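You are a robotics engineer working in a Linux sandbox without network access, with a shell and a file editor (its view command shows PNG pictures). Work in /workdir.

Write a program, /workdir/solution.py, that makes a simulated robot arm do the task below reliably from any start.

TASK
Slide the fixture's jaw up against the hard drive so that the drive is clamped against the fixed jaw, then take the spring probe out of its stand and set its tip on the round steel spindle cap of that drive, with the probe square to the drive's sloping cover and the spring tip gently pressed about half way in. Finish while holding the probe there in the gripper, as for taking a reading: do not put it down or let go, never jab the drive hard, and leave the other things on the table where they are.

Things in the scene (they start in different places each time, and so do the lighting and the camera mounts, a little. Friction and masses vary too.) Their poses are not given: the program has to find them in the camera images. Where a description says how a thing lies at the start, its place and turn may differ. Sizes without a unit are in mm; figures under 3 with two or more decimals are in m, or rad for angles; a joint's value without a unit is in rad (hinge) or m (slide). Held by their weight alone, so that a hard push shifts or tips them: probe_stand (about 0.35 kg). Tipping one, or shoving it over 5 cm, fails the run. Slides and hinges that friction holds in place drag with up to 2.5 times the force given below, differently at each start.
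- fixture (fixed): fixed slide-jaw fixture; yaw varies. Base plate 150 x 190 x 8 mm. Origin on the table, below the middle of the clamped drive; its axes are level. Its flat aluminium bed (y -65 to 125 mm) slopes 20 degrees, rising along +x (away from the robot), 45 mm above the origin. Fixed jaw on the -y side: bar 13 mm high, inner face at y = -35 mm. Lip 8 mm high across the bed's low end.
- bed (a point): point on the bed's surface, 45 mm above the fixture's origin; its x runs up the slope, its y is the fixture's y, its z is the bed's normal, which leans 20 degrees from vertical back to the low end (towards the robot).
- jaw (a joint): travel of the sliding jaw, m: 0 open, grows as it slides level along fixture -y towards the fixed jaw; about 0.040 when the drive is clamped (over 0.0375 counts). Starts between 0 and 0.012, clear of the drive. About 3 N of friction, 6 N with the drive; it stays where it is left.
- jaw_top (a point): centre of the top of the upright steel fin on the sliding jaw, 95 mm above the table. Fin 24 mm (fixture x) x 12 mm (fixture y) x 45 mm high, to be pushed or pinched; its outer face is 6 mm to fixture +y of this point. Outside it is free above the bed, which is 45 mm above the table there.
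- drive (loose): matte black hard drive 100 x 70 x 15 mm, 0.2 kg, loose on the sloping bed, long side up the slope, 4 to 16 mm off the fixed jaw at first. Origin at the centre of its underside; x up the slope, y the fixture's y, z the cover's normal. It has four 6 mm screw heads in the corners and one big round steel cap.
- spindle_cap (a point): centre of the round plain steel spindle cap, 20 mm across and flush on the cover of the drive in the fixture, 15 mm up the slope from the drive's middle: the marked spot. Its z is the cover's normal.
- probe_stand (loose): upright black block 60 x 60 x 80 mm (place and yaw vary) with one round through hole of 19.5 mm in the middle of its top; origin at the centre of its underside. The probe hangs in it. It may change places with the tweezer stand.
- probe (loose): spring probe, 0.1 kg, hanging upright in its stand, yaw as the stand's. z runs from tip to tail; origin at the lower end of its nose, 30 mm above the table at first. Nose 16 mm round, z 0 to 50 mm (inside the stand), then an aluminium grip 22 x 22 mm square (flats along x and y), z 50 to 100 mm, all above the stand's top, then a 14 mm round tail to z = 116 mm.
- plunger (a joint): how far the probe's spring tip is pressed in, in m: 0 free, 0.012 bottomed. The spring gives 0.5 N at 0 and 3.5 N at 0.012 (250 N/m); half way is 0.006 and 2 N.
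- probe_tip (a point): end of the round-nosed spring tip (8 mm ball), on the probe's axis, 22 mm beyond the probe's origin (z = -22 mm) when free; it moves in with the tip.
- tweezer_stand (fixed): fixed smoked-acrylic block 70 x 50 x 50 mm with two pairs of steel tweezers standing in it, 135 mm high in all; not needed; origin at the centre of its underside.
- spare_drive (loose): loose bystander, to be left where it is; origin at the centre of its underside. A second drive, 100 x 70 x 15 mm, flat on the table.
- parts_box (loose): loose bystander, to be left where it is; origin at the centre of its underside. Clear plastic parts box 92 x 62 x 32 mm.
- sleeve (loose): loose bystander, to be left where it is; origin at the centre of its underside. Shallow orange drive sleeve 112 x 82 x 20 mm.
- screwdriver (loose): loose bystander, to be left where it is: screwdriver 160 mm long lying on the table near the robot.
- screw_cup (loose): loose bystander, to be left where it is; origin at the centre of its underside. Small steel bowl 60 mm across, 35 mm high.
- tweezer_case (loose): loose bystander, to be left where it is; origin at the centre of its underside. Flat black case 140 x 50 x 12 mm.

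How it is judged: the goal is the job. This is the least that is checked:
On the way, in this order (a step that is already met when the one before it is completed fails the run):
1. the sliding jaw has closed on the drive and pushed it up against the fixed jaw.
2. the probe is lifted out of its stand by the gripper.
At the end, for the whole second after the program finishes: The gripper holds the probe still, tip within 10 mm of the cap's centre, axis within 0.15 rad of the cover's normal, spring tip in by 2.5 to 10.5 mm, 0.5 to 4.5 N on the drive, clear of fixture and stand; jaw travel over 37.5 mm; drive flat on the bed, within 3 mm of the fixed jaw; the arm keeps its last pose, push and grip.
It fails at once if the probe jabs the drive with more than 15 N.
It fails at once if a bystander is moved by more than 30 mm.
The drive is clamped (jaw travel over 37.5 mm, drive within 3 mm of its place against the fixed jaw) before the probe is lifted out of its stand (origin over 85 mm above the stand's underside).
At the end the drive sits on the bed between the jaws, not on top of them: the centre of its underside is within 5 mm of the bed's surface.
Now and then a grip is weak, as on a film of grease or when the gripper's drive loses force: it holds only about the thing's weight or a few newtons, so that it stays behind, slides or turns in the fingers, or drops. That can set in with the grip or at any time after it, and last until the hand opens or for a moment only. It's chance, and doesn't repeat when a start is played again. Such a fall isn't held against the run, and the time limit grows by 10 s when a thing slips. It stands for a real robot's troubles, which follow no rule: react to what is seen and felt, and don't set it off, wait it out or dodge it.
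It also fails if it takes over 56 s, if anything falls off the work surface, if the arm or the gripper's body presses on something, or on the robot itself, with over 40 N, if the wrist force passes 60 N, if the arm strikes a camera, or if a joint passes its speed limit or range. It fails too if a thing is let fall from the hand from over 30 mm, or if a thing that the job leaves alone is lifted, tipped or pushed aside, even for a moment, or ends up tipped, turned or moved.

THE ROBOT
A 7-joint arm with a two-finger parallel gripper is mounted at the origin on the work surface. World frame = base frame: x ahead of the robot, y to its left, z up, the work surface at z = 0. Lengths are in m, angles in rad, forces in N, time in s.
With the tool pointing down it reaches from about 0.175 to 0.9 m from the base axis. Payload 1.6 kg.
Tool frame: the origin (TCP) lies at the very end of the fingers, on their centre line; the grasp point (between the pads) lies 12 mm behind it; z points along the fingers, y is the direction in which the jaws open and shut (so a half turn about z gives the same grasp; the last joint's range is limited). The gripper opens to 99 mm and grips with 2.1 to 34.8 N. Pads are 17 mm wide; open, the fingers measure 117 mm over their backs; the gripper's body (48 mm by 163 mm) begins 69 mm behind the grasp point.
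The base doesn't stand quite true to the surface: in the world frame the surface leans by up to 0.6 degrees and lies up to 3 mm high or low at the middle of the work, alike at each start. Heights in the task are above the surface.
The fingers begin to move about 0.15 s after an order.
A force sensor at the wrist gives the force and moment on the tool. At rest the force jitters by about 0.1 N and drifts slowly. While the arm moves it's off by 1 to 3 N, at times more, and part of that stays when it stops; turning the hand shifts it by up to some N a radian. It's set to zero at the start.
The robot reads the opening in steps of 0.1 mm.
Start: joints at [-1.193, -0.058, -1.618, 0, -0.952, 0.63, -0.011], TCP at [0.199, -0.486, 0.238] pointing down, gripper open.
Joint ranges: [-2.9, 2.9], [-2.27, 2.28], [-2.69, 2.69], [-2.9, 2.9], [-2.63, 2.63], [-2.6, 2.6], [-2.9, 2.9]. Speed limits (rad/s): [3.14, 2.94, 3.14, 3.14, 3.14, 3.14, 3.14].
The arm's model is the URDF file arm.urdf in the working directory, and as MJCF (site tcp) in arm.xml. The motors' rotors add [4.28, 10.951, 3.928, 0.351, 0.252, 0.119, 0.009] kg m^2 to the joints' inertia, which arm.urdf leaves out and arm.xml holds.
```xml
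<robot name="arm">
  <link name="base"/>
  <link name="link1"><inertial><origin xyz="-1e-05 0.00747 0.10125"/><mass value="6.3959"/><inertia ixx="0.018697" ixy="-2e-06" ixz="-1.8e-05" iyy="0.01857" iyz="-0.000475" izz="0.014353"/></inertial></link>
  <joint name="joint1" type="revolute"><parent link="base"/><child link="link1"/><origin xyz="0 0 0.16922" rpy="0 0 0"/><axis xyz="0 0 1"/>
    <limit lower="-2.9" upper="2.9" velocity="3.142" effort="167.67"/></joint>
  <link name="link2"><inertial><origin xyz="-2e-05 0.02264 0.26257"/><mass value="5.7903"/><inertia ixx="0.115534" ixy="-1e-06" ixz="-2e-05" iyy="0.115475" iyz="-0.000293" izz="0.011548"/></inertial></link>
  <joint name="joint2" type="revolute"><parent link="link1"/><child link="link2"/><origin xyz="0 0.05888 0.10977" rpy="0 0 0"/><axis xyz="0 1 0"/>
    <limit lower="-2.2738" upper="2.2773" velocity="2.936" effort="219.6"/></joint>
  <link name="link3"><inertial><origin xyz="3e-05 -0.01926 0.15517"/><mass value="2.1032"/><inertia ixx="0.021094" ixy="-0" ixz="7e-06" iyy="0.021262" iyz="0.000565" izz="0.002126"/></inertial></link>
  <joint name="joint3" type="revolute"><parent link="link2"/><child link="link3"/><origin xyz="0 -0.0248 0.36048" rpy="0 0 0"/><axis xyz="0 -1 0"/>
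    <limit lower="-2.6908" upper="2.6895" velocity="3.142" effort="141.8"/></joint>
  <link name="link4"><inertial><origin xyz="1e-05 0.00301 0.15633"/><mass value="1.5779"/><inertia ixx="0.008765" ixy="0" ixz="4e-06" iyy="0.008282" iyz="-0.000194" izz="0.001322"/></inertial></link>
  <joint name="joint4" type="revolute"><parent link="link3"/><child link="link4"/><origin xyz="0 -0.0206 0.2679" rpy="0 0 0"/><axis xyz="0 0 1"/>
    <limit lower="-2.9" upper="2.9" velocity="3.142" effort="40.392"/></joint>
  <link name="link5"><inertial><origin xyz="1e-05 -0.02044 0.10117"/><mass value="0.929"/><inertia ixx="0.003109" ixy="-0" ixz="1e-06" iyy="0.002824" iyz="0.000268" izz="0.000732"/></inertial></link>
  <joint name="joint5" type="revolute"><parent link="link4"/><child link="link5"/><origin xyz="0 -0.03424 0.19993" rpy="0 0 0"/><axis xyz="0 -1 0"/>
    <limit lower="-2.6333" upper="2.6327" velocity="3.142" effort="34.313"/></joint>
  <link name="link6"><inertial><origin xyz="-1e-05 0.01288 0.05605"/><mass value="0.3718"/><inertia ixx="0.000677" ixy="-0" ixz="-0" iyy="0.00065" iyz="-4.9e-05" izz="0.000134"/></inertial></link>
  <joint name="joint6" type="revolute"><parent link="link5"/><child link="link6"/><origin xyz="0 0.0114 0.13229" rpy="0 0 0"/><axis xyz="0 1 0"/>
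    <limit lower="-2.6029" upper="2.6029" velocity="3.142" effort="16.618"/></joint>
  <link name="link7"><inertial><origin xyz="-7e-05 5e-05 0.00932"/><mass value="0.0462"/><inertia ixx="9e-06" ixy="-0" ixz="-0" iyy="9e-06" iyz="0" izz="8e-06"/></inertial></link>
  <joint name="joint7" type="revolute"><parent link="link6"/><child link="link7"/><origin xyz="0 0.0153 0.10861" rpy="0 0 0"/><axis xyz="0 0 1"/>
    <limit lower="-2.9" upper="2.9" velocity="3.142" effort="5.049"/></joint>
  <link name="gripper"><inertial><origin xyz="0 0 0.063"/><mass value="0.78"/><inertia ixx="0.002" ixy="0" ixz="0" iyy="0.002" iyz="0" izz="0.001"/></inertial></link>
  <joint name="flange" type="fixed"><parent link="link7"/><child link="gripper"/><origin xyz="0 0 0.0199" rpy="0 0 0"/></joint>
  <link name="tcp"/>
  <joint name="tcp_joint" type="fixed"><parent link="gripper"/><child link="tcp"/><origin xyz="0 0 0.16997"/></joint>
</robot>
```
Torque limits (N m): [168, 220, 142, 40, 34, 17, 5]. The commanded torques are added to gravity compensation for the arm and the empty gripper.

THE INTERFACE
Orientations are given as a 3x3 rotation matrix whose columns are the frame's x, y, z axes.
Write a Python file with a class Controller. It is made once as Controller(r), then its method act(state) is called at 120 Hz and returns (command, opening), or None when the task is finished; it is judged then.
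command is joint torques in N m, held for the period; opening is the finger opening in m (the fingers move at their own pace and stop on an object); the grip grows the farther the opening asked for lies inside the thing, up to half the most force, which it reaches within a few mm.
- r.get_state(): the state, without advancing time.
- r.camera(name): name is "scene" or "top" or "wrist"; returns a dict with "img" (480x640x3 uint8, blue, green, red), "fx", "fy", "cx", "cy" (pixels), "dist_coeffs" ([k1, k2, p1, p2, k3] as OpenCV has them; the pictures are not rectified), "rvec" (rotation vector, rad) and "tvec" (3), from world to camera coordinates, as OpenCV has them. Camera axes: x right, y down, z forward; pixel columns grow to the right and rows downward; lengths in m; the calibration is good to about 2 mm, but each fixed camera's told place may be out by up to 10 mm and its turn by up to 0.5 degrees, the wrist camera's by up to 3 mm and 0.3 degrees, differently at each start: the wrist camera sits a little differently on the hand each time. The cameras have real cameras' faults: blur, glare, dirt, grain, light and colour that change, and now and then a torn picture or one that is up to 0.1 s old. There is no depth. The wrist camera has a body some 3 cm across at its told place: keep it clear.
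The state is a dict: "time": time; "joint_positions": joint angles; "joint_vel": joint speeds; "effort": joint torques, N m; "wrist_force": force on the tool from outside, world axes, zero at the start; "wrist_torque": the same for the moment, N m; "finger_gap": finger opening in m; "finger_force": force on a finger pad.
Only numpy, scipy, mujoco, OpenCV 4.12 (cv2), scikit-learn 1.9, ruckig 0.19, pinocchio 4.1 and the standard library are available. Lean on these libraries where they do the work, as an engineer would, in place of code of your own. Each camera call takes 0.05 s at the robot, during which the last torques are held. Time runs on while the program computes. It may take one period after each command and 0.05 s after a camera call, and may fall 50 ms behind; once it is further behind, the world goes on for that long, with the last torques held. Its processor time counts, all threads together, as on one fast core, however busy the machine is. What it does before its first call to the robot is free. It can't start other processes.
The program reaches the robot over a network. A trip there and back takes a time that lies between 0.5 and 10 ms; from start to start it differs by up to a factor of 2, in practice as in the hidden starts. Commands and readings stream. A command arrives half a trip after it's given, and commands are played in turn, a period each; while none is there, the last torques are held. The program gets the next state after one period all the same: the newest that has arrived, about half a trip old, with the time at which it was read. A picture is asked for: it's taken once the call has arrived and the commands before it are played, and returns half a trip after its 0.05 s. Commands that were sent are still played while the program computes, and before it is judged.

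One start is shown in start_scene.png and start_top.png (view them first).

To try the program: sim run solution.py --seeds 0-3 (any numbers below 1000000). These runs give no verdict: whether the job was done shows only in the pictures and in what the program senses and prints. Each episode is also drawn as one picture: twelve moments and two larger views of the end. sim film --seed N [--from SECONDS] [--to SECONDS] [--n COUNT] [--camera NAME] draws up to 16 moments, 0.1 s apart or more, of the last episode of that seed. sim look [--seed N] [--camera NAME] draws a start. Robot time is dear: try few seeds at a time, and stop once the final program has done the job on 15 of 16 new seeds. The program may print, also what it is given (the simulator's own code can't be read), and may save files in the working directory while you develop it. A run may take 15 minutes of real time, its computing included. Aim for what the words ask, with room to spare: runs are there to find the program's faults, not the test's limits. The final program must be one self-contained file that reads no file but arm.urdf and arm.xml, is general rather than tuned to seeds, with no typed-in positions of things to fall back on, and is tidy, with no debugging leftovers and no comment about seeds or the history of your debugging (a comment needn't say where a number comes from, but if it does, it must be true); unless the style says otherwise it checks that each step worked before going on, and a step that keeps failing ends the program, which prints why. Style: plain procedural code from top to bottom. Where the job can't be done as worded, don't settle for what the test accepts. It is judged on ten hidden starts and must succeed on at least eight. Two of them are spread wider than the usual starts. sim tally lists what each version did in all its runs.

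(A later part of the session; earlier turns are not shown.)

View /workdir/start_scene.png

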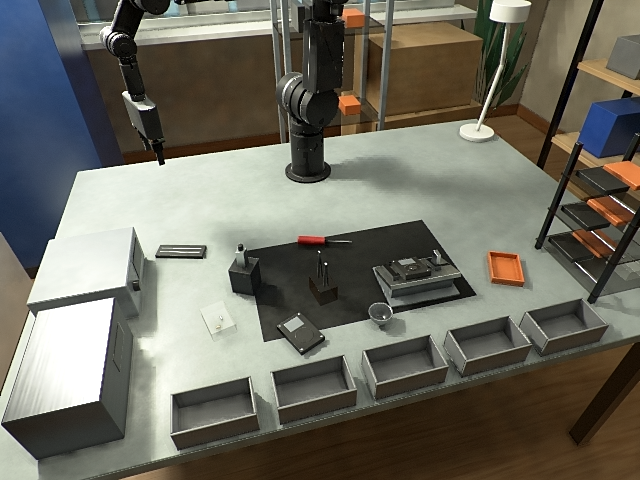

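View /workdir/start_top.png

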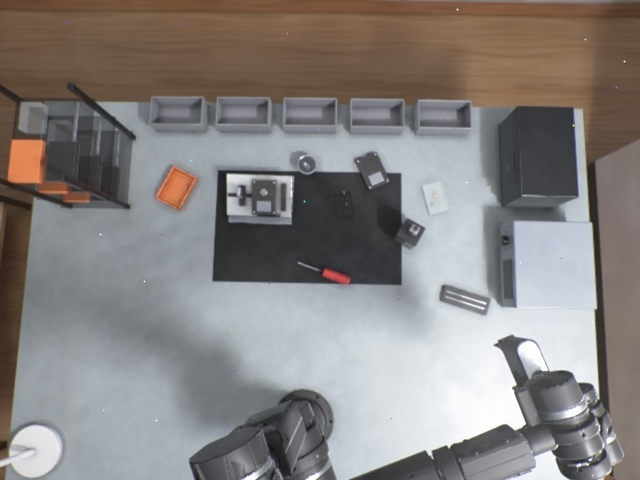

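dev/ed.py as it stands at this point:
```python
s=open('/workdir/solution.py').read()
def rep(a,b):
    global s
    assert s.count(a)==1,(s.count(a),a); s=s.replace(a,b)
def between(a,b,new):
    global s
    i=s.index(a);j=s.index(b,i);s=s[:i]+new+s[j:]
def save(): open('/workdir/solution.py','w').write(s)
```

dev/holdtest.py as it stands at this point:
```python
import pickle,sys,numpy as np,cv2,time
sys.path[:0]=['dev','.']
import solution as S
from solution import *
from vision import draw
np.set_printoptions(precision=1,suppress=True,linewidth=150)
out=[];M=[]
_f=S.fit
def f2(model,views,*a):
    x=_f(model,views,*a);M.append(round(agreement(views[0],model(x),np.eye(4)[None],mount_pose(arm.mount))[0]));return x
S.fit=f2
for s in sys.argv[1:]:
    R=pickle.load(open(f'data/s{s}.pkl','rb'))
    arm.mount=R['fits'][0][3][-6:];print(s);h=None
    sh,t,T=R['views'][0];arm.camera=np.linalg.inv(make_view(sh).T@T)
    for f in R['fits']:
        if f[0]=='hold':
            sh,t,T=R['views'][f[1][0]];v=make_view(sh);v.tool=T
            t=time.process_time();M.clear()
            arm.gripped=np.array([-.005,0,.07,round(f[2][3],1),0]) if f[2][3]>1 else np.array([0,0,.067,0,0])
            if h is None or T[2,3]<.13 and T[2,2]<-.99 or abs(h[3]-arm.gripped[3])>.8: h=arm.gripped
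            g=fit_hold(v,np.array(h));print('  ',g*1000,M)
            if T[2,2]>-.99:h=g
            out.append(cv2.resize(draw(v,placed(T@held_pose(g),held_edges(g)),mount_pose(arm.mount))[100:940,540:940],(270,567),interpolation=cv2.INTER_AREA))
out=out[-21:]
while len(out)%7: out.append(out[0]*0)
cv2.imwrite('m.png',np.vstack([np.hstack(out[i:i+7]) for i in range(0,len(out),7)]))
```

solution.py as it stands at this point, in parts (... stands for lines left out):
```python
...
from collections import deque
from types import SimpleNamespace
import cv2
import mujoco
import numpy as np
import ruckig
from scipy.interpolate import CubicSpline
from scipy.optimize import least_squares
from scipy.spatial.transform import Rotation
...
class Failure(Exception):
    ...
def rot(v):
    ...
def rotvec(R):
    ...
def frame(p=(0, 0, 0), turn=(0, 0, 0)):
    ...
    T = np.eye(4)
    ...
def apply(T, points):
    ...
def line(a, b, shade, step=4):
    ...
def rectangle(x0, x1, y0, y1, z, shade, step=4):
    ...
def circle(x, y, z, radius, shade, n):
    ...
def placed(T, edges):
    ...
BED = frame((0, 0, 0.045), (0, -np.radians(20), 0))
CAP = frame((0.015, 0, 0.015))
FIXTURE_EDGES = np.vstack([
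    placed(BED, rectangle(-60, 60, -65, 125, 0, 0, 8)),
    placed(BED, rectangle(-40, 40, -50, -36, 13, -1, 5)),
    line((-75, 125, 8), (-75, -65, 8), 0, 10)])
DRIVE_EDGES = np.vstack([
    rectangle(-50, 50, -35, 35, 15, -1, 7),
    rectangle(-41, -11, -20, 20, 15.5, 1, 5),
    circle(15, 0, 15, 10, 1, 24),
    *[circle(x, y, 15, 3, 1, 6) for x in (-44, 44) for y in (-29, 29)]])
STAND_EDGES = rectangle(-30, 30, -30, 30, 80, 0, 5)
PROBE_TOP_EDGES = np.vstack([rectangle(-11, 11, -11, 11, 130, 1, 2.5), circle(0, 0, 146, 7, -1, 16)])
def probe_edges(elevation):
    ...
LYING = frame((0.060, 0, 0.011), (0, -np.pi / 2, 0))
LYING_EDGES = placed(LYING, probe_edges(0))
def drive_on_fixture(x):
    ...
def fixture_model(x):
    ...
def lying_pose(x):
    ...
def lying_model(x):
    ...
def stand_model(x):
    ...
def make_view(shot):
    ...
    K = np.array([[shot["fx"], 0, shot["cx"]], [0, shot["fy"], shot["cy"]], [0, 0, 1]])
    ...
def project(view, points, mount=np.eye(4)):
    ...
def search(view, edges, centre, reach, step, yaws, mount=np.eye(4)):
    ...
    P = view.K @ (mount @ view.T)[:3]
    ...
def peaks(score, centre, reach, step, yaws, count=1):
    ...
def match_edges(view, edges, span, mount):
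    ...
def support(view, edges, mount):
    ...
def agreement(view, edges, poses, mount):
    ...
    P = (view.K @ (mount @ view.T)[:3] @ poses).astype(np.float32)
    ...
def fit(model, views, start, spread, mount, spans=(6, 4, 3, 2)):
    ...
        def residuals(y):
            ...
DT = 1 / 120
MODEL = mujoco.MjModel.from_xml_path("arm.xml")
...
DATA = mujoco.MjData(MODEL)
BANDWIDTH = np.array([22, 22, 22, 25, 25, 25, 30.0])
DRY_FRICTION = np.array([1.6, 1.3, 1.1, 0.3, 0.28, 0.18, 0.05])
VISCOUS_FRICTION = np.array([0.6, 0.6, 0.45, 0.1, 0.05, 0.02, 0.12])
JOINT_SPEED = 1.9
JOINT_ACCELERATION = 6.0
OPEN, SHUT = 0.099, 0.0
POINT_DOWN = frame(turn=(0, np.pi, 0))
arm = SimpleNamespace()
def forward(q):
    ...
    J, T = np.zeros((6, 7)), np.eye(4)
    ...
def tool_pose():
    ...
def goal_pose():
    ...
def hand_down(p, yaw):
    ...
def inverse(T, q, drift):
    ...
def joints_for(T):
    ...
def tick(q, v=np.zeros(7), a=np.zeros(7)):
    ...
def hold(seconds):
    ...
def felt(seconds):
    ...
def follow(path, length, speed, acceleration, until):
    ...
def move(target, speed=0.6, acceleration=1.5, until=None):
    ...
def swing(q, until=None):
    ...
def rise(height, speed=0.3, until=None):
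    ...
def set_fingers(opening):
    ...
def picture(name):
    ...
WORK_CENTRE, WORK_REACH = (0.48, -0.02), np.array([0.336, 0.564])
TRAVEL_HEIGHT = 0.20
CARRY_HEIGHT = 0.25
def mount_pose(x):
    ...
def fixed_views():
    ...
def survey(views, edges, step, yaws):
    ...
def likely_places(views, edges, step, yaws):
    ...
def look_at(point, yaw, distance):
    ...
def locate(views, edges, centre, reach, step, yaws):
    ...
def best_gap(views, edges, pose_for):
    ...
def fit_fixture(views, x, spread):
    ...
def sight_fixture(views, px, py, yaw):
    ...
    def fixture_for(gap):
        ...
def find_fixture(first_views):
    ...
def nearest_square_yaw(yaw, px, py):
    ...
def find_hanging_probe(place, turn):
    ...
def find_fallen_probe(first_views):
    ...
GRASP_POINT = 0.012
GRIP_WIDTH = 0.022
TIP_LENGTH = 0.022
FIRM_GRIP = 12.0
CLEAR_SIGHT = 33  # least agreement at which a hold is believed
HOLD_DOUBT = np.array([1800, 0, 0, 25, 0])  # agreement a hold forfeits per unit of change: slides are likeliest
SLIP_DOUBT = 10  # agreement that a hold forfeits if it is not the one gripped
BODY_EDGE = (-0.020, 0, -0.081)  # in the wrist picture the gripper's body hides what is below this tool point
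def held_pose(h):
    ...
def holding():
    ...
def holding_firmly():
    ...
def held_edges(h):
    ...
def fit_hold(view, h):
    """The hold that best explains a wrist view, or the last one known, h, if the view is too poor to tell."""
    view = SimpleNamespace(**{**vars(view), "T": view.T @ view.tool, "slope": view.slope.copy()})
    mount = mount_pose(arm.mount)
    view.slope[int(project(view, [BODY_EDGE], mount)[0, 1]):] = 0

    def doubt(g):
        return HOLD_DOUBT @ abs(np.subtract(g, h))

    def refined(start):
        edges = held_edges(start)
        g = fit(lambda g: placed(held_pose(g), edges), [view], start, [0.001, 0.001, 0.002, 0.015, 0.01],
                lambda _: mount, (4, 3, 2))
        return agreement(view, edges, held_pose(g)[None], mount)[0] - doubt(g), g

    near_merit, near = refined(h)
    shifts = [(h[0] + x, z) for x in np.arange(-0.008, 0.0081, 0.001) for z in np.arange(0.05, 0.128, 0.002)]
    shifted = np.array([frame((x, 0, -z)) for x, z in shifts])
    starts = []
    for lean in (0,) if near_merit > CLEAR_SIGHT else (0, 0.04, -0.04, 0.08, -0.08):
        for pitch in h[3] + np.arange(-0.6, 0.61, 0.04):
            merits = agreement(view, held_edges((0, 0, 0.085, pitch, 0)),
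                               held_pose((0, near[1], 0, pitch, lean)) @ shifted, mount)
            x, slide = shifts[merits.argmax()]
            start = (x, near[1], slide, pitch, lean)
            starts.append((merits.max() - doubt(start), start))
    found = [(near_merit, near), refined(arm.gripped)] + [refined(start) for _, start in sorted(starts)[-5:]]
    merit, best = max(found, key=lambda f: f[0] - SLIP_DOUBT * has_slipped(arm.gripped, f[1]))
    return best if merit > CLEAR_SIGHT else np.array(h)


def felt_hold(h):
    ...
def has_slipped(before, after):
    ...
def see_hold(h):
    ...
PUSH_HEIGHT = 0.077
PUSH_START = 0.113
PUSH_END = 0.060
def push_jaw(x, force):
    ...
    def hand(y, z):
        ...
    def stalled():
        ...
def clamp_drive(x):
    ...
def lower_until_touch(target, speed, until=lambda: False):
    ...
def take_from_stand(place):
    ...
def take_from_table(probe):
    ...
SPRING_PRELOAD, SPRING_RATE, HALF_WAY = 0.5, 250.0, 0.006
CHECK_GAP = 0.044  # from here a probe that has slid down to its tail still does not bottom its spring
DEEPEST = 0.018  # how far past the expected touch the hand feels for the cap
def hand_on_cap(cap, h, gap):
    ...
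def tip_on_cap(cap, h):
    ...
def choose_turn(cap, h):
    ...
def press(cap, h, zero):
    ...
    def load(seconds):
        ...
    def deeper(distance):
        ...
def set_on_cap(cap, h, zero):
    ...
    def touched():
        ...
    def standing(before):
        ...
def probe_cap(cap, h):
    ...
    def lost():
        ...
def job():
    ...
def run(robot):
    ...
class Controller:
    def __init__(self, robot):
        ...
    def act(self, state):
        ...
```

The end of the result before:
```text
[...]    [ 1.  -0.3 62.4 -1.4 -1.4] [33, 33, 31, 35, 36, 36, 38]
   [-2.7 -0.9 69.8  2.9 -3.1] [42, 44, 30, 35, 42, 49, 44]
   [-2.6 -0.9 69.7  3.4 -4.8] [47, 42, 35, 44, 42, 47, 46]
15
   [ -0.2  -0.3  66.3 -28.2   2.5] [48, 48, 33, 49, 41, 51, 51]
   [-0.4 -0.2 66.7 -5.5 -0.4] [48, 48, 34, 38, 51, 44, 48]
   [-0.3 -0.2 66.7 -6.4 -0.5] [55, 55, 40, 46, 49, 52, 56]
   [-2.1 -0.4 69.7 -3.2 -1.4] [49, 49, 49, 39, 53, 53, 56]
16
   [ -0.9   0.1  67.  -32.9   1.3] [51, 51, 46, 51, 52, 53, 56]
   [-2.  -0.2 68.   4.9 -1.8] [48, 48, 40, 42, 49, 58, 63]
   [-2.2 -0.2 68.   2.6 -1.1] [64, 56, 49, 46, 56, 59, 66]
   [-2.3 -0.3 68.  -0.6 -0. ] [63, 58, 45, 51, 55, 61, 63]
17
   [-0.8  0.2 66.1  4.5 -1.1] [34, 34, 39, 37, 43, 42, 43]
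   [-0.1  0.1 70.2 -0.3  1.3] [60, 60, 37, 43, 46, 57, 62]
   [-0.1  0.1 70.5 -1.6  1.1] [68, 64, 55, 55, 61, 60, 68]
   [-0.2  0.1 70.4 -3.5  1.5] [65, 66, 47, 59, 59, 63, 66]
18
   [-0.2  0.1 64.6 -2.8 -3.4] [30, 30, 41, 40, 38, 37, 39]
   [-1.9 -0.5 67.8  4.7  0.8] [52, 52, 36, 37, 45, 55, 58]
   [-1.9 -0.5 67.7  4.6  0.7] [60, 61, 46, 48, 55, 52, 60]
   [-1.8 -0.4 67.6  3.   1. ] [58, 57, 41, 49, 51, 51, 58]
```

```bash
cd /workdir; cat > dev/e.py <<'E'
from ed import *
rep('''    found = [(near_merit, near), refined(arm.gripped)] + [refined(start) for _, start in sorted(starts)[-5:]]
    merit, best = max(found, key=lambda f: f[0] - SLIP_DOUBT * has_slipped(arm.gripped, f[1]))
    return best if merit > CLEAR_SIGHT else np.array(h)
''','''    as_gripped = refined(arm.gripped)
    found = [(near_merit, near), as_gripped] + [refined(start) for _, start in sorted(starts)[-5:]]
    merit, best = max(found, key=lambda f: f[0] - SLIP_DOUBT * has_slipped(arm.gripped, f[1]))
    if merit < CLEAR_SIGHT:
        return h
    return best if has_slipped(arm.gripped, best) else as_gripped[1]
''')
save()
E
python3 dev/e.py; python3 dev/holdtest.py 3 7 8 14 18; cat solution.py
```

```text
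3
   [ -0.5  -0.4  66.6 -10.7  -0.7] [46, 46, 36, 36, 46, 48, 49]
   [-0.6 -0.6 67.  -7.8  0.8] [46, 46, 26, 41, 42, 41, 49]
   [-0.7 -0.6 67.1 -9.3  1.1] [49, 49, 42, 42, 46, 48, 50]
   [-0.5 -0.5 67.1 -5.7  0.3] [49, 45, 49, 36, 46, 49, 52]
7
   [ -0.7   0.2  67.4 -13.9  -1. ] [54, 54, 41, 47, 51, 55, 49]
   [ 0.1  0.2 67.9 -4.7 -3.8] [32, 32, 45, 49, 57, 56, 53]
   [-0.8 -0.1 73.9  4.  -7.7] [33, 32, 45, 44, 57, 57, 57]
   [ -0.8  -0.2  73.8   7.6 -11.5] [60, 32, 31, 38, 47, 53, 61]
   [ -0.8  -0.2  73.9  10.  -12.9] [62, 33, 50, 46, 52, 58, 57]
8
   [-0.6  0.3 67.  -3.6  2.6] [38, 38, 38, 33, 51, 47, 44]
   [-0.5  0.3 67.  -2.4  2.5] [37, 37, 42, 34, 49, 45, 46]
   [-0.6  0.3 67.  -5.1  2.2] [38, 38, 36, 34, 51, 46, 46]
   [-0.5  0.3 67.  -4.4  2.2] [39, 39, 33, 42, 50, 45, 45]
   [ 0.   0.2 67.  -1.3 -6.2] [23, 23, 46, 55, 52, 56, 62]
   [-0.1  0.2 67.  -3.8 -6.7] [21, 21, 44, 56, 53, 56, 62]
   [ 0.1  0.2 67.1 -0.7 -3.7] [29, 28, 57, 51, 56, 58, 64]
   [ 0.1  0.2 66.9 -0.1 -4.4] [31, 30, 52, 57, 59, 60, 65]
14
   [-0.3 -0.2 66.9 -2.   1.4] [35, 35, 30, 39, 41, 48, 46]
   [-0.6 -0.3 66.3 -4.4  2. ] [33, 33, 31, 35, 36, 36, 38]
   [-0.7 -0.3 66.3 -5.3 -0.5] [45, 44, 44, 34, 41, 46, 48]
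   [-0.6 -0.2 66.3 -5.8 -2.9] [42, 42, 39, 35, 40, 45, 48]
18
   [-0.8 -0.1 66.4 -5.7 -3.3] [30, 30, 41, 40, 38, 37, 39]
   [-0.7 -0.3 66.7 -5.3  1.1] [52, 52, 36, 37, 45, 55, 58]
   [-0.9 -0.3 66.  -1.6  0.9] [62, 61, 46, 47, 53, 58, 62]
   [-0.9 -0.3 66.6 -9.4  1.5] [60, 57, 41, 41, 55, 51, 59]
"""Clamp the hard drive in its fixture, then hold the spring probe on its spindle cap.

The job is a chain of generators: each `yield` sends one command and receives the next state.
Poses are 4x4 matrices; lengths are in m unless marked as mm.
"""
from collections import deque
from types import SimpleNamespace

import cv2
import mujoco
import numpy as np
import ruckig
from scipy.interpolate import CubicSpline
from scipy.optimize import least_squares
from scipy.spatial.transform import Rotation

cv2.setNumThreads(1)


class Failure(Exception):
    """A step that could not be done."""


# ---------------------------------------------------------------- geometry

def rot(v):
    return cv2.Rodrigues(np.asarray(v, float))[0]


def rotvec(R):
    return Rotation.from_matrix(R).as_rotvec()


def frame(p=(0, 0, 0), turn=(0, 0, 0)):
    """4x4 pose from a position and a rotation vector."""
    T = np.eye(4)
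    T[:3, :3], T[:3, 3] = rot(turn), p
    return T


def apply(T, points):
    return np.asarray(points) @ T[:3, :3].T + T[:3, 3]


# ---------------------------------------------------------------- edge models
# A model is an array of edge samples, one per row: point (3), tangent (3), shade.
# Outlines run anticlockwise seen from +z. Shade: +1 brighter inside, -1 darker, 0 unknown.

def line(a, b, shade, step=4):
    """Samples along a straight edge; the ends are in mm."""
    a, b = np.array(a, float), np.array(b, float)
    length = np.linalg.norm(b - a)
    n = max(2, round(length / step))
    points = a + (np.arange(n)[:, None] + 0.5) / n * (b - a)
    return np.c_[points / 1000, np.tile((b - a) / length, (n, 1)), np.full(n, shade)]


def rectangle(x0, x1, y0, y1, z, shade, step=4):
    c = [(x0, y0, z), (x1, y0, z), (x1, y1, z), (x0, y1, z)]
    return np.vstack([line(c[i], c[(i + 1) % 4], shade, step) for i in range(4)])


def circle(x, y, z, radius, shade, n):
    a = np.arange(n) * 2 * np.pi / n
    points = np.c_[x + radius * np.cos(a), y + radius * np.sin(a), np.full(n, z)]
    return np.c_[points / 1000, -np.sin(a), np.cos(a), np.zeros(n), np.full(n, shade)]


def placed(T, edges):
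    return np.c_[apply(T, edges[:, :3]), edges[:, 3:6] @ T[:3, :3].T, edges[:, 6]]


BED = frame((0, 0, 0.045), (0, -np.radians(20), 0))
CAP = frame((0.015, 0, 0.015))
FIXTURE_EDGES = np.vstack([
    placed(BED, rectangle(-60, 60, -65, 125, 0, 0, 8)),
    placed(BED, rectangle(-40, 40, -50, -36, 13, -1, 5)),
    line((-75, 125, 8), (-75, -65, 8), 0, 10)])
DRIVE_EDGES = np.vstack([
    rectangle(-50, 50, -35, 35, 15, -1, 7),
    rectangle(-41, -11, -20, 20, 15.5, 1, 5),
    circle(15, 0, 15, 10, 1, 24),
    *[circle(x, y, 15, 3, 1, 6) for x in (-44, 44) for y in (-29, 29)]])
STAND_EDGES = rectangle(-30, 30, -30, 30, 80, 0, 5)
PROBE_TOP_EDGES = np.vstack([rectangle(-11, 11, -11, 11, 130, 1, 2.5), circle(0, 0, 146, 7, -1, 16)])


def probe_edges(elevation):
    """The edges of the probe that show from its +x side, to a camera that is `elevation` towards the tail."""
    ball = placed(frame((0, 0, -0.018), (0, np.pi / 2 - elevation, 0)), circle(0, 0, 0, 4, 0, 12))
    rims = np.vstack([ball, circle(0, 0, 0, 8, 0, 20), circle(0, 0, 100, 7, 0, 20)])
    tail_end = circle(0, 0, 116, 7, 0, 20)
    parts = [rims[rims[:, 0] > -1e-6], tail_end[(tail_end[:, 0] > -1e-6) | (elevation > 0.7)]]
    for side in (-1, 1):
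        parts += [line((11, 11 * side, 50), (11, 11 * side, 100), 0, 5),
                  line((11, -11, 75 + 25 * side), (11, 11, 75 + 25 * side), 0, 1.5),
                  line((0, 8 * side, 0), (0, 8 * side, 50), 0),
                  line((0, 7 * side, 100), (0, 7 * side, 116), 0)]
        if elevation > 0.7:
            parts.append(line((-11, 11 * side, 100), (11, 11 * side, 100), 0))
    edges = np.vstack(parts)
    x, z = edges[:, 0], edges[:, 2]
    behind_grip = (z < 0.050) & ((0.011 - x) * np.tan(min(elevation, 1.55)) > 0.050 - z)
    end_on = (z < 0.099) & (elevation > 1.47)
    return edges[~(behind_grip | end_on)]


LYING = frame((0.060, 0, 0.011), (0, -np.pi / 2, 0))
LYING_EDGES = placed(LYING, probe_edges(0))


def drive_on_fixture(x):
    return BED @ frame((x[6], x[7], 0), (0, 0, x[8]))


def fixture_model(x):
    """x: position (3), rotation vector (3), the drive's x, y and yaw on the bed."""
    return placed(frame(x[:3], x[3:6]), np.vstack([FIXTURE_EDGES, placed(drive_on_fixture(x), DRIVE_EDGES)]))


def lying_pose(x):
    """x: position (3), yaw of the direction from tail to tip, dip of the tip, roll."""
    return frame(x[:3], (0, 0, x[3])) @ frame(turn=(x[5], x[4], 0))


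def lying_model(x):
    return placed(lying_pose(x), LYING_EDGES)


def stand_model(x):
    """x: position (3), rotation vector (3), the probe's x, y and yaw in the stand."""
    probe = frame((x[6], x[7], 0), (0, 0, x[8]))
    return placed(frame(x[:3], x[3:6]), np.vstack([STAND_EDGES, placed(probe, PROBE_TOP_EDGES)]))


# ---------------------------------------------------------------- vision

def make_view(shot):
    """An undistorted grey picture, its gradient directions, the faintest slope that is not grain, and its camera."""
    K = np.array([[shot["fx"], 0, shot["cx"]], [0, shot["fy"], shot["cy"]], [0, 0, 1]])
    grey = cv2.cvtColor(shot["img"], cv2.COLOR_BGR2GRAY).astype(np.float32)
    maps = cv2.initUndistortRectifyMap(K, np.asarray(shot["dist_coeffs"]), None, K, grey.shape[::-1], cv2.CV_32FC1)
    grey = cv2.remap(grey, *maps, cv2.INTER_LINEAR, borderMode=cv2.BORDER_REPLICATE)
    grey = cv2.GaussianBlur(grey, (0, 0), 0.7)
    gy, gx = np.gradient(cv2.GaussianBlur(grey, (0, 0), 0.8))
    steepness = np.hypot(*np.gradient(grey))[::3, ::3]
    faint = 2 * float(np.median(np.append(steepness[steepness > 0.02], 0.02))) + 0.5
    slope = np.dstack([gx, gy]) / np.sqrt(gx * gx + gy * gy + faint ** 2 / 2)[..., None]
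    return SimpleNamespace(grey=grey, slope=slope, faint=faint, K=K, T=frame(shot["tvec"], shot["rvec"]))


def project(view, points, mount=np.eye(4)):
    h = apply(mount @ view.T, points) @ view.K.T
    return h[:, :2] / h[:, 2:]


def search(view, edges, centre, reach, step, yaws, mount=np.eye(4)):
    """Edge agreement of a model for each yaw and table position: an array [yaw, y, x]."""
    n = [int(round(2 * r / step)) + 1 for r in reach]
    pad = int(np.hypot(edges[:, 0], edges[:, 1]).max() / step) + 2
    corner = np.array(centre) - reach - pad * step
    P = view.K @ (mount @ view.T)[:3]
    cell = step * view.K[0, 0] / (P @ [*centre, edges[:, 2].mean(), 1])[2]
    grey = cv2.GaussianBlur(view.grey, (0, 0), 0.5 * cell) if cell > 1.5 else view.grey
    heights = np.round(edges[:, 2] / (2 * step)) * 2 * step
    score = np.zeros((len(yaws), n[1], n[0]), np.float32)
    for z in np.unique(heights):
        level = edges[heights == z]
        H = P @ [[step, 0, corner[0]], [0, step, corner[1]], [0, 0, level[:, 2].mean()], [0, 0, 1]]
        flat = cv2.warpPerspective(grey, H, (n[0] + 2 * pad, n[1] + 2 * pad),
                                   flags=cv2.INTER_LINEAR | cv2.WARP_INVERSE_MAP, borderMode=cv2.BORDER_REPLICATE)
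        gy, gx = np.gradient(flat)
        norm = np.sqrt(gx * gx + gy * gy + np.float32(view.faint ** 2))
        gx, gy = gx / norm, gy / norm
        cos2, sin2 = gx * gx - gy * gy, 2 * gx * gy
        for total, yaw in zip(score, yaws):
            for x, y, _, tx, ty, _, shade in placed(frame(turn=(0, 0, yaw)), level).tolist():
                i, j = pad + round(y / step), pad + round(x / step)
                cut = np.s_[i:i + n[1], j:j + n[0]]
                if shade:
                    total += cv2.addWeighted(gx[cut], -shade * ty, gy[cut], shade * tx, 0)
                else:
                    total += cv2.addWeighted(cos2[cut], ty * ty - tx * tx, sin2[cut], -2 * tx * ty, 0)
    return score / len(edges)


def peaks(score, centre, reach, step, yaws, count=1):
    """The best separate maxima of a search, as (x, y, yaw, score)."""
    best, found = score.max(axis=0), []
    for _ in range(count):
        i, j = np.unravel_index(best.argmax(), best.shape)
        x, y = np.array(centre) - reach + step * np.array([j, i])
        found.append((x, y, yaws[score[:, i, j].argmax()], float(best[i, j])))
        cv2.circle(best, (int(j), int(i)), int(0.05 / step), -1, -1)
    return found


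def match_edges(view, edges, span, mount):
    """Looks up to `span` pixels across each sample for its edge in the picture.

    Returns the edge pixels, the edge normals, their distances and weights (0 where there is no edge)."""
    at = project(view, edges[:, :3], mount)
    along = project(view, edges[:, :3] + 1e-4 * edges[:, 3:6], mount) - at
    inward = np.c_[along[:, 1], -along[:, 0]] / np.linalg.norm(along, axis=1, keepdims=True)
    offsets = np.arange(-span - 1, span + 1.01, 0.5)
    grid = (at[:, None] + offsets[:, None] * inward[:, None]).astype(np.float32)
    profile = cv2.remap(view.grey, grid, None, cv2.INTER_LINEAR, borderValue=np.nan)
    slope = np.nan_to_num(profile[:, 2:] - profile[:, :-2])
    slope = np.where(edges[:, 6:] == 0, abs(slope), slope * edges[:, 6:])
    left, mid, right = slope[:, :-2], slope[:, 1:-1], slope[:, 2:]
    offsets = offsets[2:-2]
    merit = np.where((mid >= left) & (mid > right) & (mid > view.faint), mid, 0) ** 0.5
    merit *= np.exp(-(offsets / span) ** 2)
    pick = np.arange(len(at)), merit.argmax(axis=1)
    bend = np.minimum(left[pick] - 2 * mid[pick] + right[pick], -1e-6)
    distance = offsets[pick[1]] + np.clip(0.25 * (left[pick] - right[pick]) / bend, -0.25, 0.25)
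    weight = np.where(merit[pick] > 0, mid[pick] / (abs(mid[pick]) + view.faint), 0)
    return at + distance[:, None] * inward, inward, distance, weight


def support(view, edges, mount):
    """Share of a model's samples that lie on an edge in the picture."""
    _, _, distance, weight = match_edges(view, edges, 3, mount)
    return np.mean((weight > 0) & (abs(distance) < 1.5))


def agreement(view, edges, poses, mount):
    """For each of many poses of a model, about how many of its samples lie along edges in the picture."""
    P = (view.K @ (mount @ view.T)[:3] @ poses).astype(np.float32)
    edges = edges.astype(np.float32)
    h, t = P[..., :3] @ edges[:, :3].T + P[..., 3:], P[..., :3] @ edges[:, 3:6].T
    u, v = h[:, 0] / h[:, 2], h[:, 1] / h[:, 2]
    tu, tv = t[:, 0] - u * t[:, 2], t[:, 1] - v * t[:, 2]
    g = cv2.remap(view.slope, u, v, cv2.INTER_LINEAR)
    across, along = g[..., 0] * tv - g[..., 1] * tu, g[..., 0] * tu + g[..., 1] * tv
    return np.sum((across ** 2 - along ** 2) / np.sqrt(tu * tu + tv * tv + 1), axis=1) / view.K[0, 0]


def fit(model, views, start, spread, mount, spans=(6, 4, 3, 2)):
    """Least-squares fit of a model's parameters, held near `start` by `spread`, to the edges in the views."""
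    x = np.array(start, float)
    for span in spans:
        matches = [match_edges(v, model(x), span, mount(x)) for v in views]

        def residuals(y):
            points, T = model(y)[:, :3], mount(y)
            miss = np.concatenate([w * np.sum((project(v, points, T) - pixel) * normal, axis=1)
                                   for v, (pixel, normal, _, w) in zip(views, matches)])
            scale = span / 3
            return np.r_[np.sign(miss) * scale * np.sqrt(np.log1p((miss / scale) ** 2)), 3 * (y - start) / spread]

        x = least_squares(residuals, x, x_scale=spread, max_nfev=4).x
    return x


# ---------------------------------------------------------------- arm

DT = 1 / 120
MODEL = mujoco.MjModel.from_xml_path("arm.xml")
MODEL.opt.gravity[:] = 0
DATA = mujoco.MjData(MODEL)
BANDWIDTH = np.array([22, 22, 22, 25, 25, 25, 30.0])
DRY_FRICTION = np.array([1.6, 1.3, 1.1, 0.3, 0.28, 0.18, 0.05])
VISCOUS_FRICTION = np.array([0.6, 0.6, 0.45, 0.1, 0.05, 0.02, 0.12])
JOINT_SPEED = 1.9
JOINT_ACCELERATION = 6.0
OPEN, SHUT = 0.099, 0.0
POINT_DOWN = frame(turn=(0, np.pi, 0))

arm = SimpleNamespace()


def forward(q):
    """Tool pose and Jacobian."""
    DATA.qpos[:] = q
    mujoco.mj_kinematics(MODEL, DATA)
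    mujoco.mj_comPos(MODEL, DATA)
    J, T = np.zeros((6, 7)), np.eye(4)
    mujoco.mj_jacSite(MODEL, DATA, J[:3], J[3:], 0)
    T[:3, :3], T[:3, 3] = DATA.site_xmat[0].reshape(3, 3), DATA.site_xpos[0]
    return T, J


def tool_pose():
    return forward(arm.state["joint_positions"])[0]


def goal_pose():
    return forward(arm.q)[0]


def hand_down(p, yaw):
    """Tool pose pointing down; at yaw 0 the wrist camera is on the side of world +x."""
    return frame(p, (0, 0, yaw)) @ POINT_DOWN


def inverse(T, q, drift):
    """Joint angles near q for tool pose T, eased towards the start posture by the share `drift`."""
    for i in range(40):
        now, J = forward(q)
        error = np.r_[T[:3, 3] - now[:3, 3], rotvec(T[:3, :3] @ now[:3, :3].T)]
        if i and abs(error).max() < 2e-5:
            break
        ease = drift * (arm.posture - q) * [0, 1, 1, 1, 1, 1, 0] * (i == 0)
        step = ease + J.T @ np.linalg.solve(J @ J.T + 1e-5 * np.eye(6), error - J @ ease)
        q = q + step / max(1, abs(step).max() / 0.3)
    if abs(error).max() > 1e-3 or (abs(q) > MODEL.jnt_range[:, 1] - 0.06).any():
        raise Failure(f"the hand cannot reach {T[:3, 3].round(3)}")
    return q


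def joints_for(T):
    """Joint angles like the start posture for tool pose T, or None if there are none."""
    q = arm.posture.copy()
    q[0] = np.arctan2(T[1, 3], T[0, 3])
    turn = forward(q)[0][:3, :3].T @ T[:3, :3]
    q[6] += np.arctan2(turn[1, 0] - turn[0, 1], turn[0, 0] + turn[1, 1])
    try:
< truncated lines 349-575 >
...----------- the probe in the hand
# A hold is (x, y, slide, pitch, lean): the probe's offset across the fingers, the distance along it from its
# origin to the grasp point, its turn between the pads (positive: nose towards the camera) and its lean onto a pad.

GRASP_POINT = 0.012
GRIP_WIDTH = 0.022
TIP_LENGTH = 0.022
FIRM_GRIP = 12.0
CLEAR_SIGHT = 33  # least agreement at which a hold is believed
HOLD_DOUBT = np.array([1800, 0, 0, 25, 0])  # agreement a hold forfeits per unit of change: slides are likeliest
SLIP_DOUBT = 10  # agreement that a hold forfeits if it is not the one gripped
BODY_EDGE = (-0.020, 0, -0.081)  # in the wrist picture the gripper's body hides what is below this tool point


def held_pose(h):
    """Pose of the probe in the tool frame."""
    return frame((0, h[1], -GRASP_POINT), (h[4], -h[3], 0)) @ POINT_DOWN @ frame((h[0], 0, -h[2]))


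def holding():
    return arm.state["finger_gap"] > 0.010


def holding_firmly():
    return abs(arm.state["finger_gap"] - GRIP_WIDTH) < 0.002 and arm.state["finger_force"] > FIRM_GRIP


def held_edges(h):
    """The probe's edges that the wrist camera sees at hold h."""
    eye = apply(np.linalg.inv(held_pose(h)), arm.camera[:3, 3])
    return probe_edges(np.arctan2(eye[2] - 0.050, eye[0] - 0.011))


def fit_hold(view, h):
    """The hold that best explains a wrist view, or the last one known, h, if the view is too poor to tell."""
    view = SimpleNamespace(**{**vars(view), "T": view.T @ view.tool, "slope": view.slope.copy()})
    mount = mount_pose(arm.mount)
    view.slope[int(project(view, [BODY_EDGE], mount)[0, 1]):] = 0

    def doubt(g):
        return HOLD_DOUBT @ abs(np.subtract(g, h))

    def refined(start):
        edges = held_edges(start)
        g = fit(lambda g: placed(held_pose(g), edges), [view], start, [0.001, 0.001, 0.002, 0.015, 0.01],
                lambda _: mount, (4, 3, 2))
        return agreement(view, edges, held_pose(g)[None], mount)[0] - doubt(g), g

    near_merit, near = refined(h)
    shifts = [(h[0] + x, z) for x in np.arange(-0.008, 0.0081, 0.001) for z in np.arange(0.05, 0.128, 0.002)]
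    shifted = np.array([frame((x, 0, -z)) for x, z in shifts])
    starts = []
    for lean in (0,) if near_merit > CLEAR_SIGHT else (0, 0.04, -0.04, 0.08, -0.08):
        for pitch in h[3] + np.arange(-0.6, 0.61, 0.04):
            merits = agreement(view, held_edges((0, 0, 0.085, pitch, 0)),
                               held_pose((0, near[1], 0, pitch, lean)) @ shifted, mount)
            x, slide = shifts[merits.argmax()]
            start = (x, near[1], slide, pitch, lean)
            starts.append((merits.max() - doubt(start), start))
    as_gripped = refined(arm.gripped)
    found = [(near_merit, near), as_gripped] + [refined(start) for _, start in sorted(starts)[-5:]]
    merit, best = max(found, key=lambda f: f[0] - SLIP_DOUBT * has_slipped(arm.gripped, f[1]))
    if merit < CLEAR_SIGHT:
        return h
    return best if has_slipped(arm.gripped, best) else as_gripped[1]


def felt_hold(h):
    """The hold h, slid to the tail if the fingers have shut further than the grip is wide."""
    by_tail = arm.state["finger_gap"] < GRIP_WIDTH - 0.003 and h[2] < 0.105
    return np.array([h[0], h[1], 0.115 if by_tail else h[2], h[3], h[4]])


def has_slipped(before, after):
    return abs(after[2] - before[2]) > 0.006 or abs(after[3] - before[3]) > 0.04


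def see_hold(h):
    """The present hold, given the last one known. A slip is believed only if a second picture shows one too."""
    for _ in range(2):
        view = yield from picture("wrist")
        seen = fit_hold(view, felt_hold(h))
        if not has_slipped(h, seen):
            break
    return seen


# ---------------------------------------------------------------- clamping the drive

PUSH_HEIGHT = 0.077
PUSH_START = 0.113
PUSH_END = 0.060


def push_jaw(x, force):
    """Pushes the fin with the shut fingers. Returns the fixture y of the fingers where the jaw stalled, or None."""
    fixture = frame(x[:3], x[3:6])

    def hand(y, z):
        return hand_down(apply(fixture, (0, y, z)), x[5])

    def stalled():
        return (felt(0.04) - zero) @ fixture[:3, 1] > force

    arm.opening = SHUT
    yield from move(hand(PUSH_START, 0.15))
    yield from hold(0.1)
    zero = felt(0.1)
    if (yield from move(hand(PUSH_START, PUSH_HEIGHT), 0.12, 1.0, lambda: felt(0.04)[2] - zero[2] > 8)):
        yield from rise(0.15)
        return None
    yield from hold(0.15)
    zero, unloaded = felt(0.1), arm.integral.copy()
    stopped = yield from move(hand(PUSH_END + 0.004, PUSH_HEIGHT), 0.04, 0.5, stalled)
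    if not stopped:
        stopped = yield from move(hand(PUSH_END - 0.02, PUSH_HEIGHT), 0.012, 0.5, stalled)
    y = apply(np.linalg.inv(fixture), tool_pose()[:3, 3])[1]
    arm.integral = unloaded
    yield from move(hand(y + 0.010, PUSH_HEIGHT), 0.1, 0.8)
    yield from rise(0.15)
    return y if stopped else None


def clamp_drive(x):
    """Closes the jaw until it stalls at its place with the drive seen against the fixed jaw. Returns the cap's pose."""
    fixture = frame(x[:3], x[3:6])
    for force in (19, 24, 28):
        y = yield from push_jaw(x, force)
        for side in (0, -0.6, 0.6):
            view = yield from look_at(apply(fixture, (0, 0.01, 0.055)), x[5] + side, 0.305)
            x[7] = best_gap([view], DRIVE_EDGES, lambda gap: fixture @ BED @ frame((x[6], gap, 0)))
            seen = fit_fixture([view], x, [0.001] * 3 + [0.002] * 3 + [0.003, 0.01, 0.03] + [1e-4] * 6)
            if seen is not None:
                break
        else:
            raise Failure("the drive was not seen after the push")
        if y is not None and abs(y - seen[7] - PUSH_END) < 0.002 and seen[7] < 0.002:
            return frame(seen[:3], seen[3:6]) @ drive_on_fixture(seen) @ CAP
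    raise Failure("the jaw would not clamp the drive")


# ---------------------------------------------------------------- taking the probe

def lower_until_touch(target, speed, until=lambda: False):
    """Moves the tool towards `target`; returns True if it was stopped by something in the way."""
    yield from hold(0.1)
    zero = felt(0.1)
    return (yield from move(target, speed, 0.8, lambda: np.linalg.norm(felt(0.04) - zero) > 6 or until()))


def take_from_stand(place):
    """Grips the hanging probe and lifts it out. Returns the hold, or None after a grip that did not hold."""
    px, py, yaw, pz = place
    h = arm.gripped = np.array([0, 0, 0.067, 0, 0])
    grasp = frame((px, py, pz), (0, 0, yaw)) @ np.linalg.inv(held_pose(h))
    arm.opening = 0.05
    yield from move(frame((0, 0, 0.08)) @ grasp)
    if not (yield from lower_until_touch(grasp, 0.1)):
        yield from set_fingers(SHUT)
        if holding_firmly():
            yield from rise(grasp[2, 3] + 0.035, 0.15, lambda: not holding_firmly())
            slid = (yield from see_hold(h))[2] - h[2]
            if holding_firmly() and slid < 0.007:
                if not (yield from rise(CARRY_HEIGHT, 0.3, lambda: not holding_firmly())):
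                    return h
            if holding():
                yield from lower_until_touch(grasp, 0.06, lambda: not holding())
    print("The probe was not held firmly; letting go to grip it again.")
    yield from set_fingers(0.05)
    yield from rise(TRAVEL_HEIGHT)
    return None


def take_from_table(probe):
    """Grips the lying probe with the hand slanted, so that it can still be stood on the cap. Returns the hold or None."""
    for pitch in (1.2, -1.1):
        h = arm.gripped = np.array([-0.005 * np.sign(pitch), 0, 0.070, pitch, 0])
        grasp = probe @ frame(turn=(0, 0, np.sign(pitch) * np.pi / 2 - np.pi / 2)) @ np.linalg.inv(held_pose(h))
        above = joints_for(frame((0, 0, TRAVEL_HEIGHT)) @ grasp)
        if above is not None and joints_for(grasp) is not None:
            break
    else:
        raise Failure("the fallen probe is out of reach")
    arm.opening = 0.04
    yield from swing(above)
    yield from lower_until_touch(grasp, 0.1)
    if goal_pose()[2, 3] < grasp[2, 3] + 0.004:
        yield from set_fingers(SHUT)
        if holding_firmly():
            yield from rise(grasp[2, 3] + 0.015, 0.1)
            h = yield from see_hold(h)
            if holding_firmly():
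                yield from rise(CARRY_HEIGHT)
                return h
            yield from lower_until_touch(grasp, 0.05)
    print("The fallen probe was not held firmly; letting go to grip it again.")
    yield from set_fingers(0.04)
    yield from rise(TRAVEL_HEIGHT)
    return None


# ---------------------------------------------------------------- probing

SPRING_PRELOAD, SPRING_RATE, HALF_WAY = 0.5, 250.0, 0.006
CHECK_GAP = 0.044  # from here a probe that has slid down to its tail still does not bottom its spring
DEEPEST = 0.018  # how far past the expected touch the hand feels for the cap


def hand_on_cap(cap, h, gap):
    """Tool pose that stands the probe square to the cap, its free tip `gap` above it."""
    return cap @ frame((0, 0, TIP_LENGTH + gap)) @ np.linalg.inv(held_pose(h))


def tip_on_cap(cap, h):
    """The free tip's position in the cap's frame, and the probe's angle to the cap's normal."""
    probe = np.linalg.inv(cap) @ tool_pose() @ held_pose(h)
    return apply(probe, (0, 0, -TIP_LENGTH)), np.arccos(min(1, probe[2, 2]))


def choose_turn(cap, h):
    """The cap's frame turned about its normal so that the hand is upright and the probe leans on a pad."""
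    options = []
    for turn in np.radians(np.arange(0, 360, 30)):
        turned = cap @ frame(turn=(0, 0, turn))
        hand = hand_on_cap(turned, h, 0.12)
        q = joints_for(hand)
        if q is not None and joints_for(hand_on_cap(turned, h, -0.02)) is not None:
            options.append((np.arccos(-hand[2, 2]) + 0.8 * abs(turned[2, 0]) + 0.03 * abs(q[6] - arm.q[6]), turned, q))
    if not options:
        raise Failure("the cap is out of reach with the probe held like this")
    return min(options, key=lambda option: option[0])[1:]


def press(cap, h, zero):
    """Presses the spring half way in, by feel."""
    wanted = SPRING_PRELOAD + SPRING_RATE * HALF_WAY

    def load(seconds):
        return (felt(seconds) - zero) @ cap[:3, 2]

    def deeper(distance):
        return frame(-distance * cap[:3, 2]) @ goal_pose()

    for _ in range(6):
        force = load(0.25)
        room = tip_on_cap(cap, h)[0][2] + DEEPEST
        if abs(force - wanted) < 0.2 or not holding() or (room < 0.001 and force < wanted):
            return
        if force < 0.9:
            yield from move(deeper(room), 0.010, 0.3, lambda: load(0.08) > wanted - 0.25 or not holding())
        else:
            yield from move(deeper(np.clip((wanted - force) / SPRING_RATE, -0.004, room)), 0.008, 0.3)
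        yield from hold(0.3)


def set_on_cap(cap, h, zero):
    """From above the cap: lines the probe up and presses it on. Returns the hold and the force on the drive.

    A probe that has slid down and stands on the drive already is pressed on without lifting it."""
    def touched():
        change = felt(0.05) - zero
        return not holding() or change @ cap[:3, 2] > 1.7 or np.linalg.norm(change) > 6

    def standing(before):
        load = (felt(0.2) - zero) @ cap[:3, 2]
        return load > 1.5 or (has_slipped(before, h) and tip_on_cap(cap, h)[0][2] < 0.003)

    before, h = h, (yield from see_hold(h))
    yield from hold(0.08)
    if not standing(before):
        zero = felt(0.2)
        yield from move(hand_on_cap(cap, h, 0.007), 0.035, 1.0, touched)
        before, h = h, (yield from see_hold(h))
        yield from hold(0.1)
        if not standing(before) and (felt(0.2) - zero) @ cap[:3, 2] < 0.7:
            zero = felt(0.2)
    yield from press(cap, h, zero)
    h = yield from see_hold(h)
    yield from hold(0.15)
    return h, (felt(0.25) - zero) @ cap[:3, 2]


def probe_cap(cap, h):
    """Carries the probe to the cap and presses it on. Returns False if the probe was lost on the way."""
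    def lost():
        return not holding()

    cap, above = choose_turn(cap, h)
    yield from swing(above, lost)
    h = felt_hold(h)
    for attempt in range(4):
        if attempt:
            yield from move(frame(0.02 * cap[:3, 2]) @ goal_pose(), 0.06, 0.6)
        yield from hold(0.2)
        zero = felt(0.12)
        if not attempt and (lost() or (yield from move(hand_on_cap(cap, h, CHECK_GAP), 0.2, 1.0, lost))):
            return False
        h, force = yield from set_on_cap(cap, h, zero)
        if lost():
            return False
        tip, angle = tip_on_cap(cap, h)
        off = np.hypot(tip[0], tip[1])
        felt_depth = (force - SPRING_PRELOAD) / SPRING_RATE
        print(f"Probe: {force:.1f} N, spring in {felt_depth * 1000:.1f} mm by feel and {-tip[2] * 1000:.1f} mm by sight, "
              f"tip {off * 1000:.1f} mm off centre, {angle:.2f} rad off square.")
        if abs(felt_depth - HALF_WAY) < 0.003 and abs(felt_depth + tip[2]) < 0.007 and off < 0.006 and angle < 0.1:
            return True
    raise Failure("the probe could not be set on the cap")


# ---------------------------------------------------------------- the job

def job():
    first_views = yield from fixed_views()
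    stands = likely_places(first_views, stand_model(np.zeros(9)), 0.002, np.radians(np.arange(0, 90, 11.25)))
    yield from hold(DT)
    fixture = yield from find_fixture(first_views)
    cap = yield from clamp_drive(fixture)

    for place, turn in zip([stands[0], *stands], (0.9, -0.9, 0.9, 0.9)):
        stand = yield from find_hanging_probe(place, turn)
        if stand:
            break
    else:
        raise Failure("the probe was not found")

    for _ in range(5):
        if stand:
            h = yield from take_from_stand(stand)
        else:
            h = yield from take_from_table((yield from find_fallen_probe(first_views)))
        if h is not None:
            if (yield from probe_cap(cap, h)):
                return
            print("The probe slipped out of the hand; looking for it.")
            yield from rise(CARRY_HEIGHT)
        over_stand = stand and np.linalg.norm(goal_pose()[:2, 3] - stand[:2]) < 0.05
        stand = (yield from find_hanging_probe(stand, 0.9)) if over_stand else None
    raise Failure("the probe keeps slipping out of the hand")


def run(robot):
    arm.robot, arm.state = robot, (yield)
    arm.q = np.array(arm.state["joint_positions"])
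    arm.posture = arm.q.copy()
    arm.integral, arm.opening, arm.mount = np.zeros(7), OPEN, np.zeros(6)
    arm.forces = deque(maxlen=60)
    view = yield from picture("wrist")
    arm.camera = np.linalg.inv(view.T @ view.tool)
    try:
        yield from job()
    except Failure as reason:
        print(f"Stopped: {reason}.")


class Controller:
    def __init__(self, robot):
        self.steps = run(robot)
        next(self.steps)

    def act(self, state):
        try:
            return self.steps.send(state)
        except StopIteration:
            return None
```

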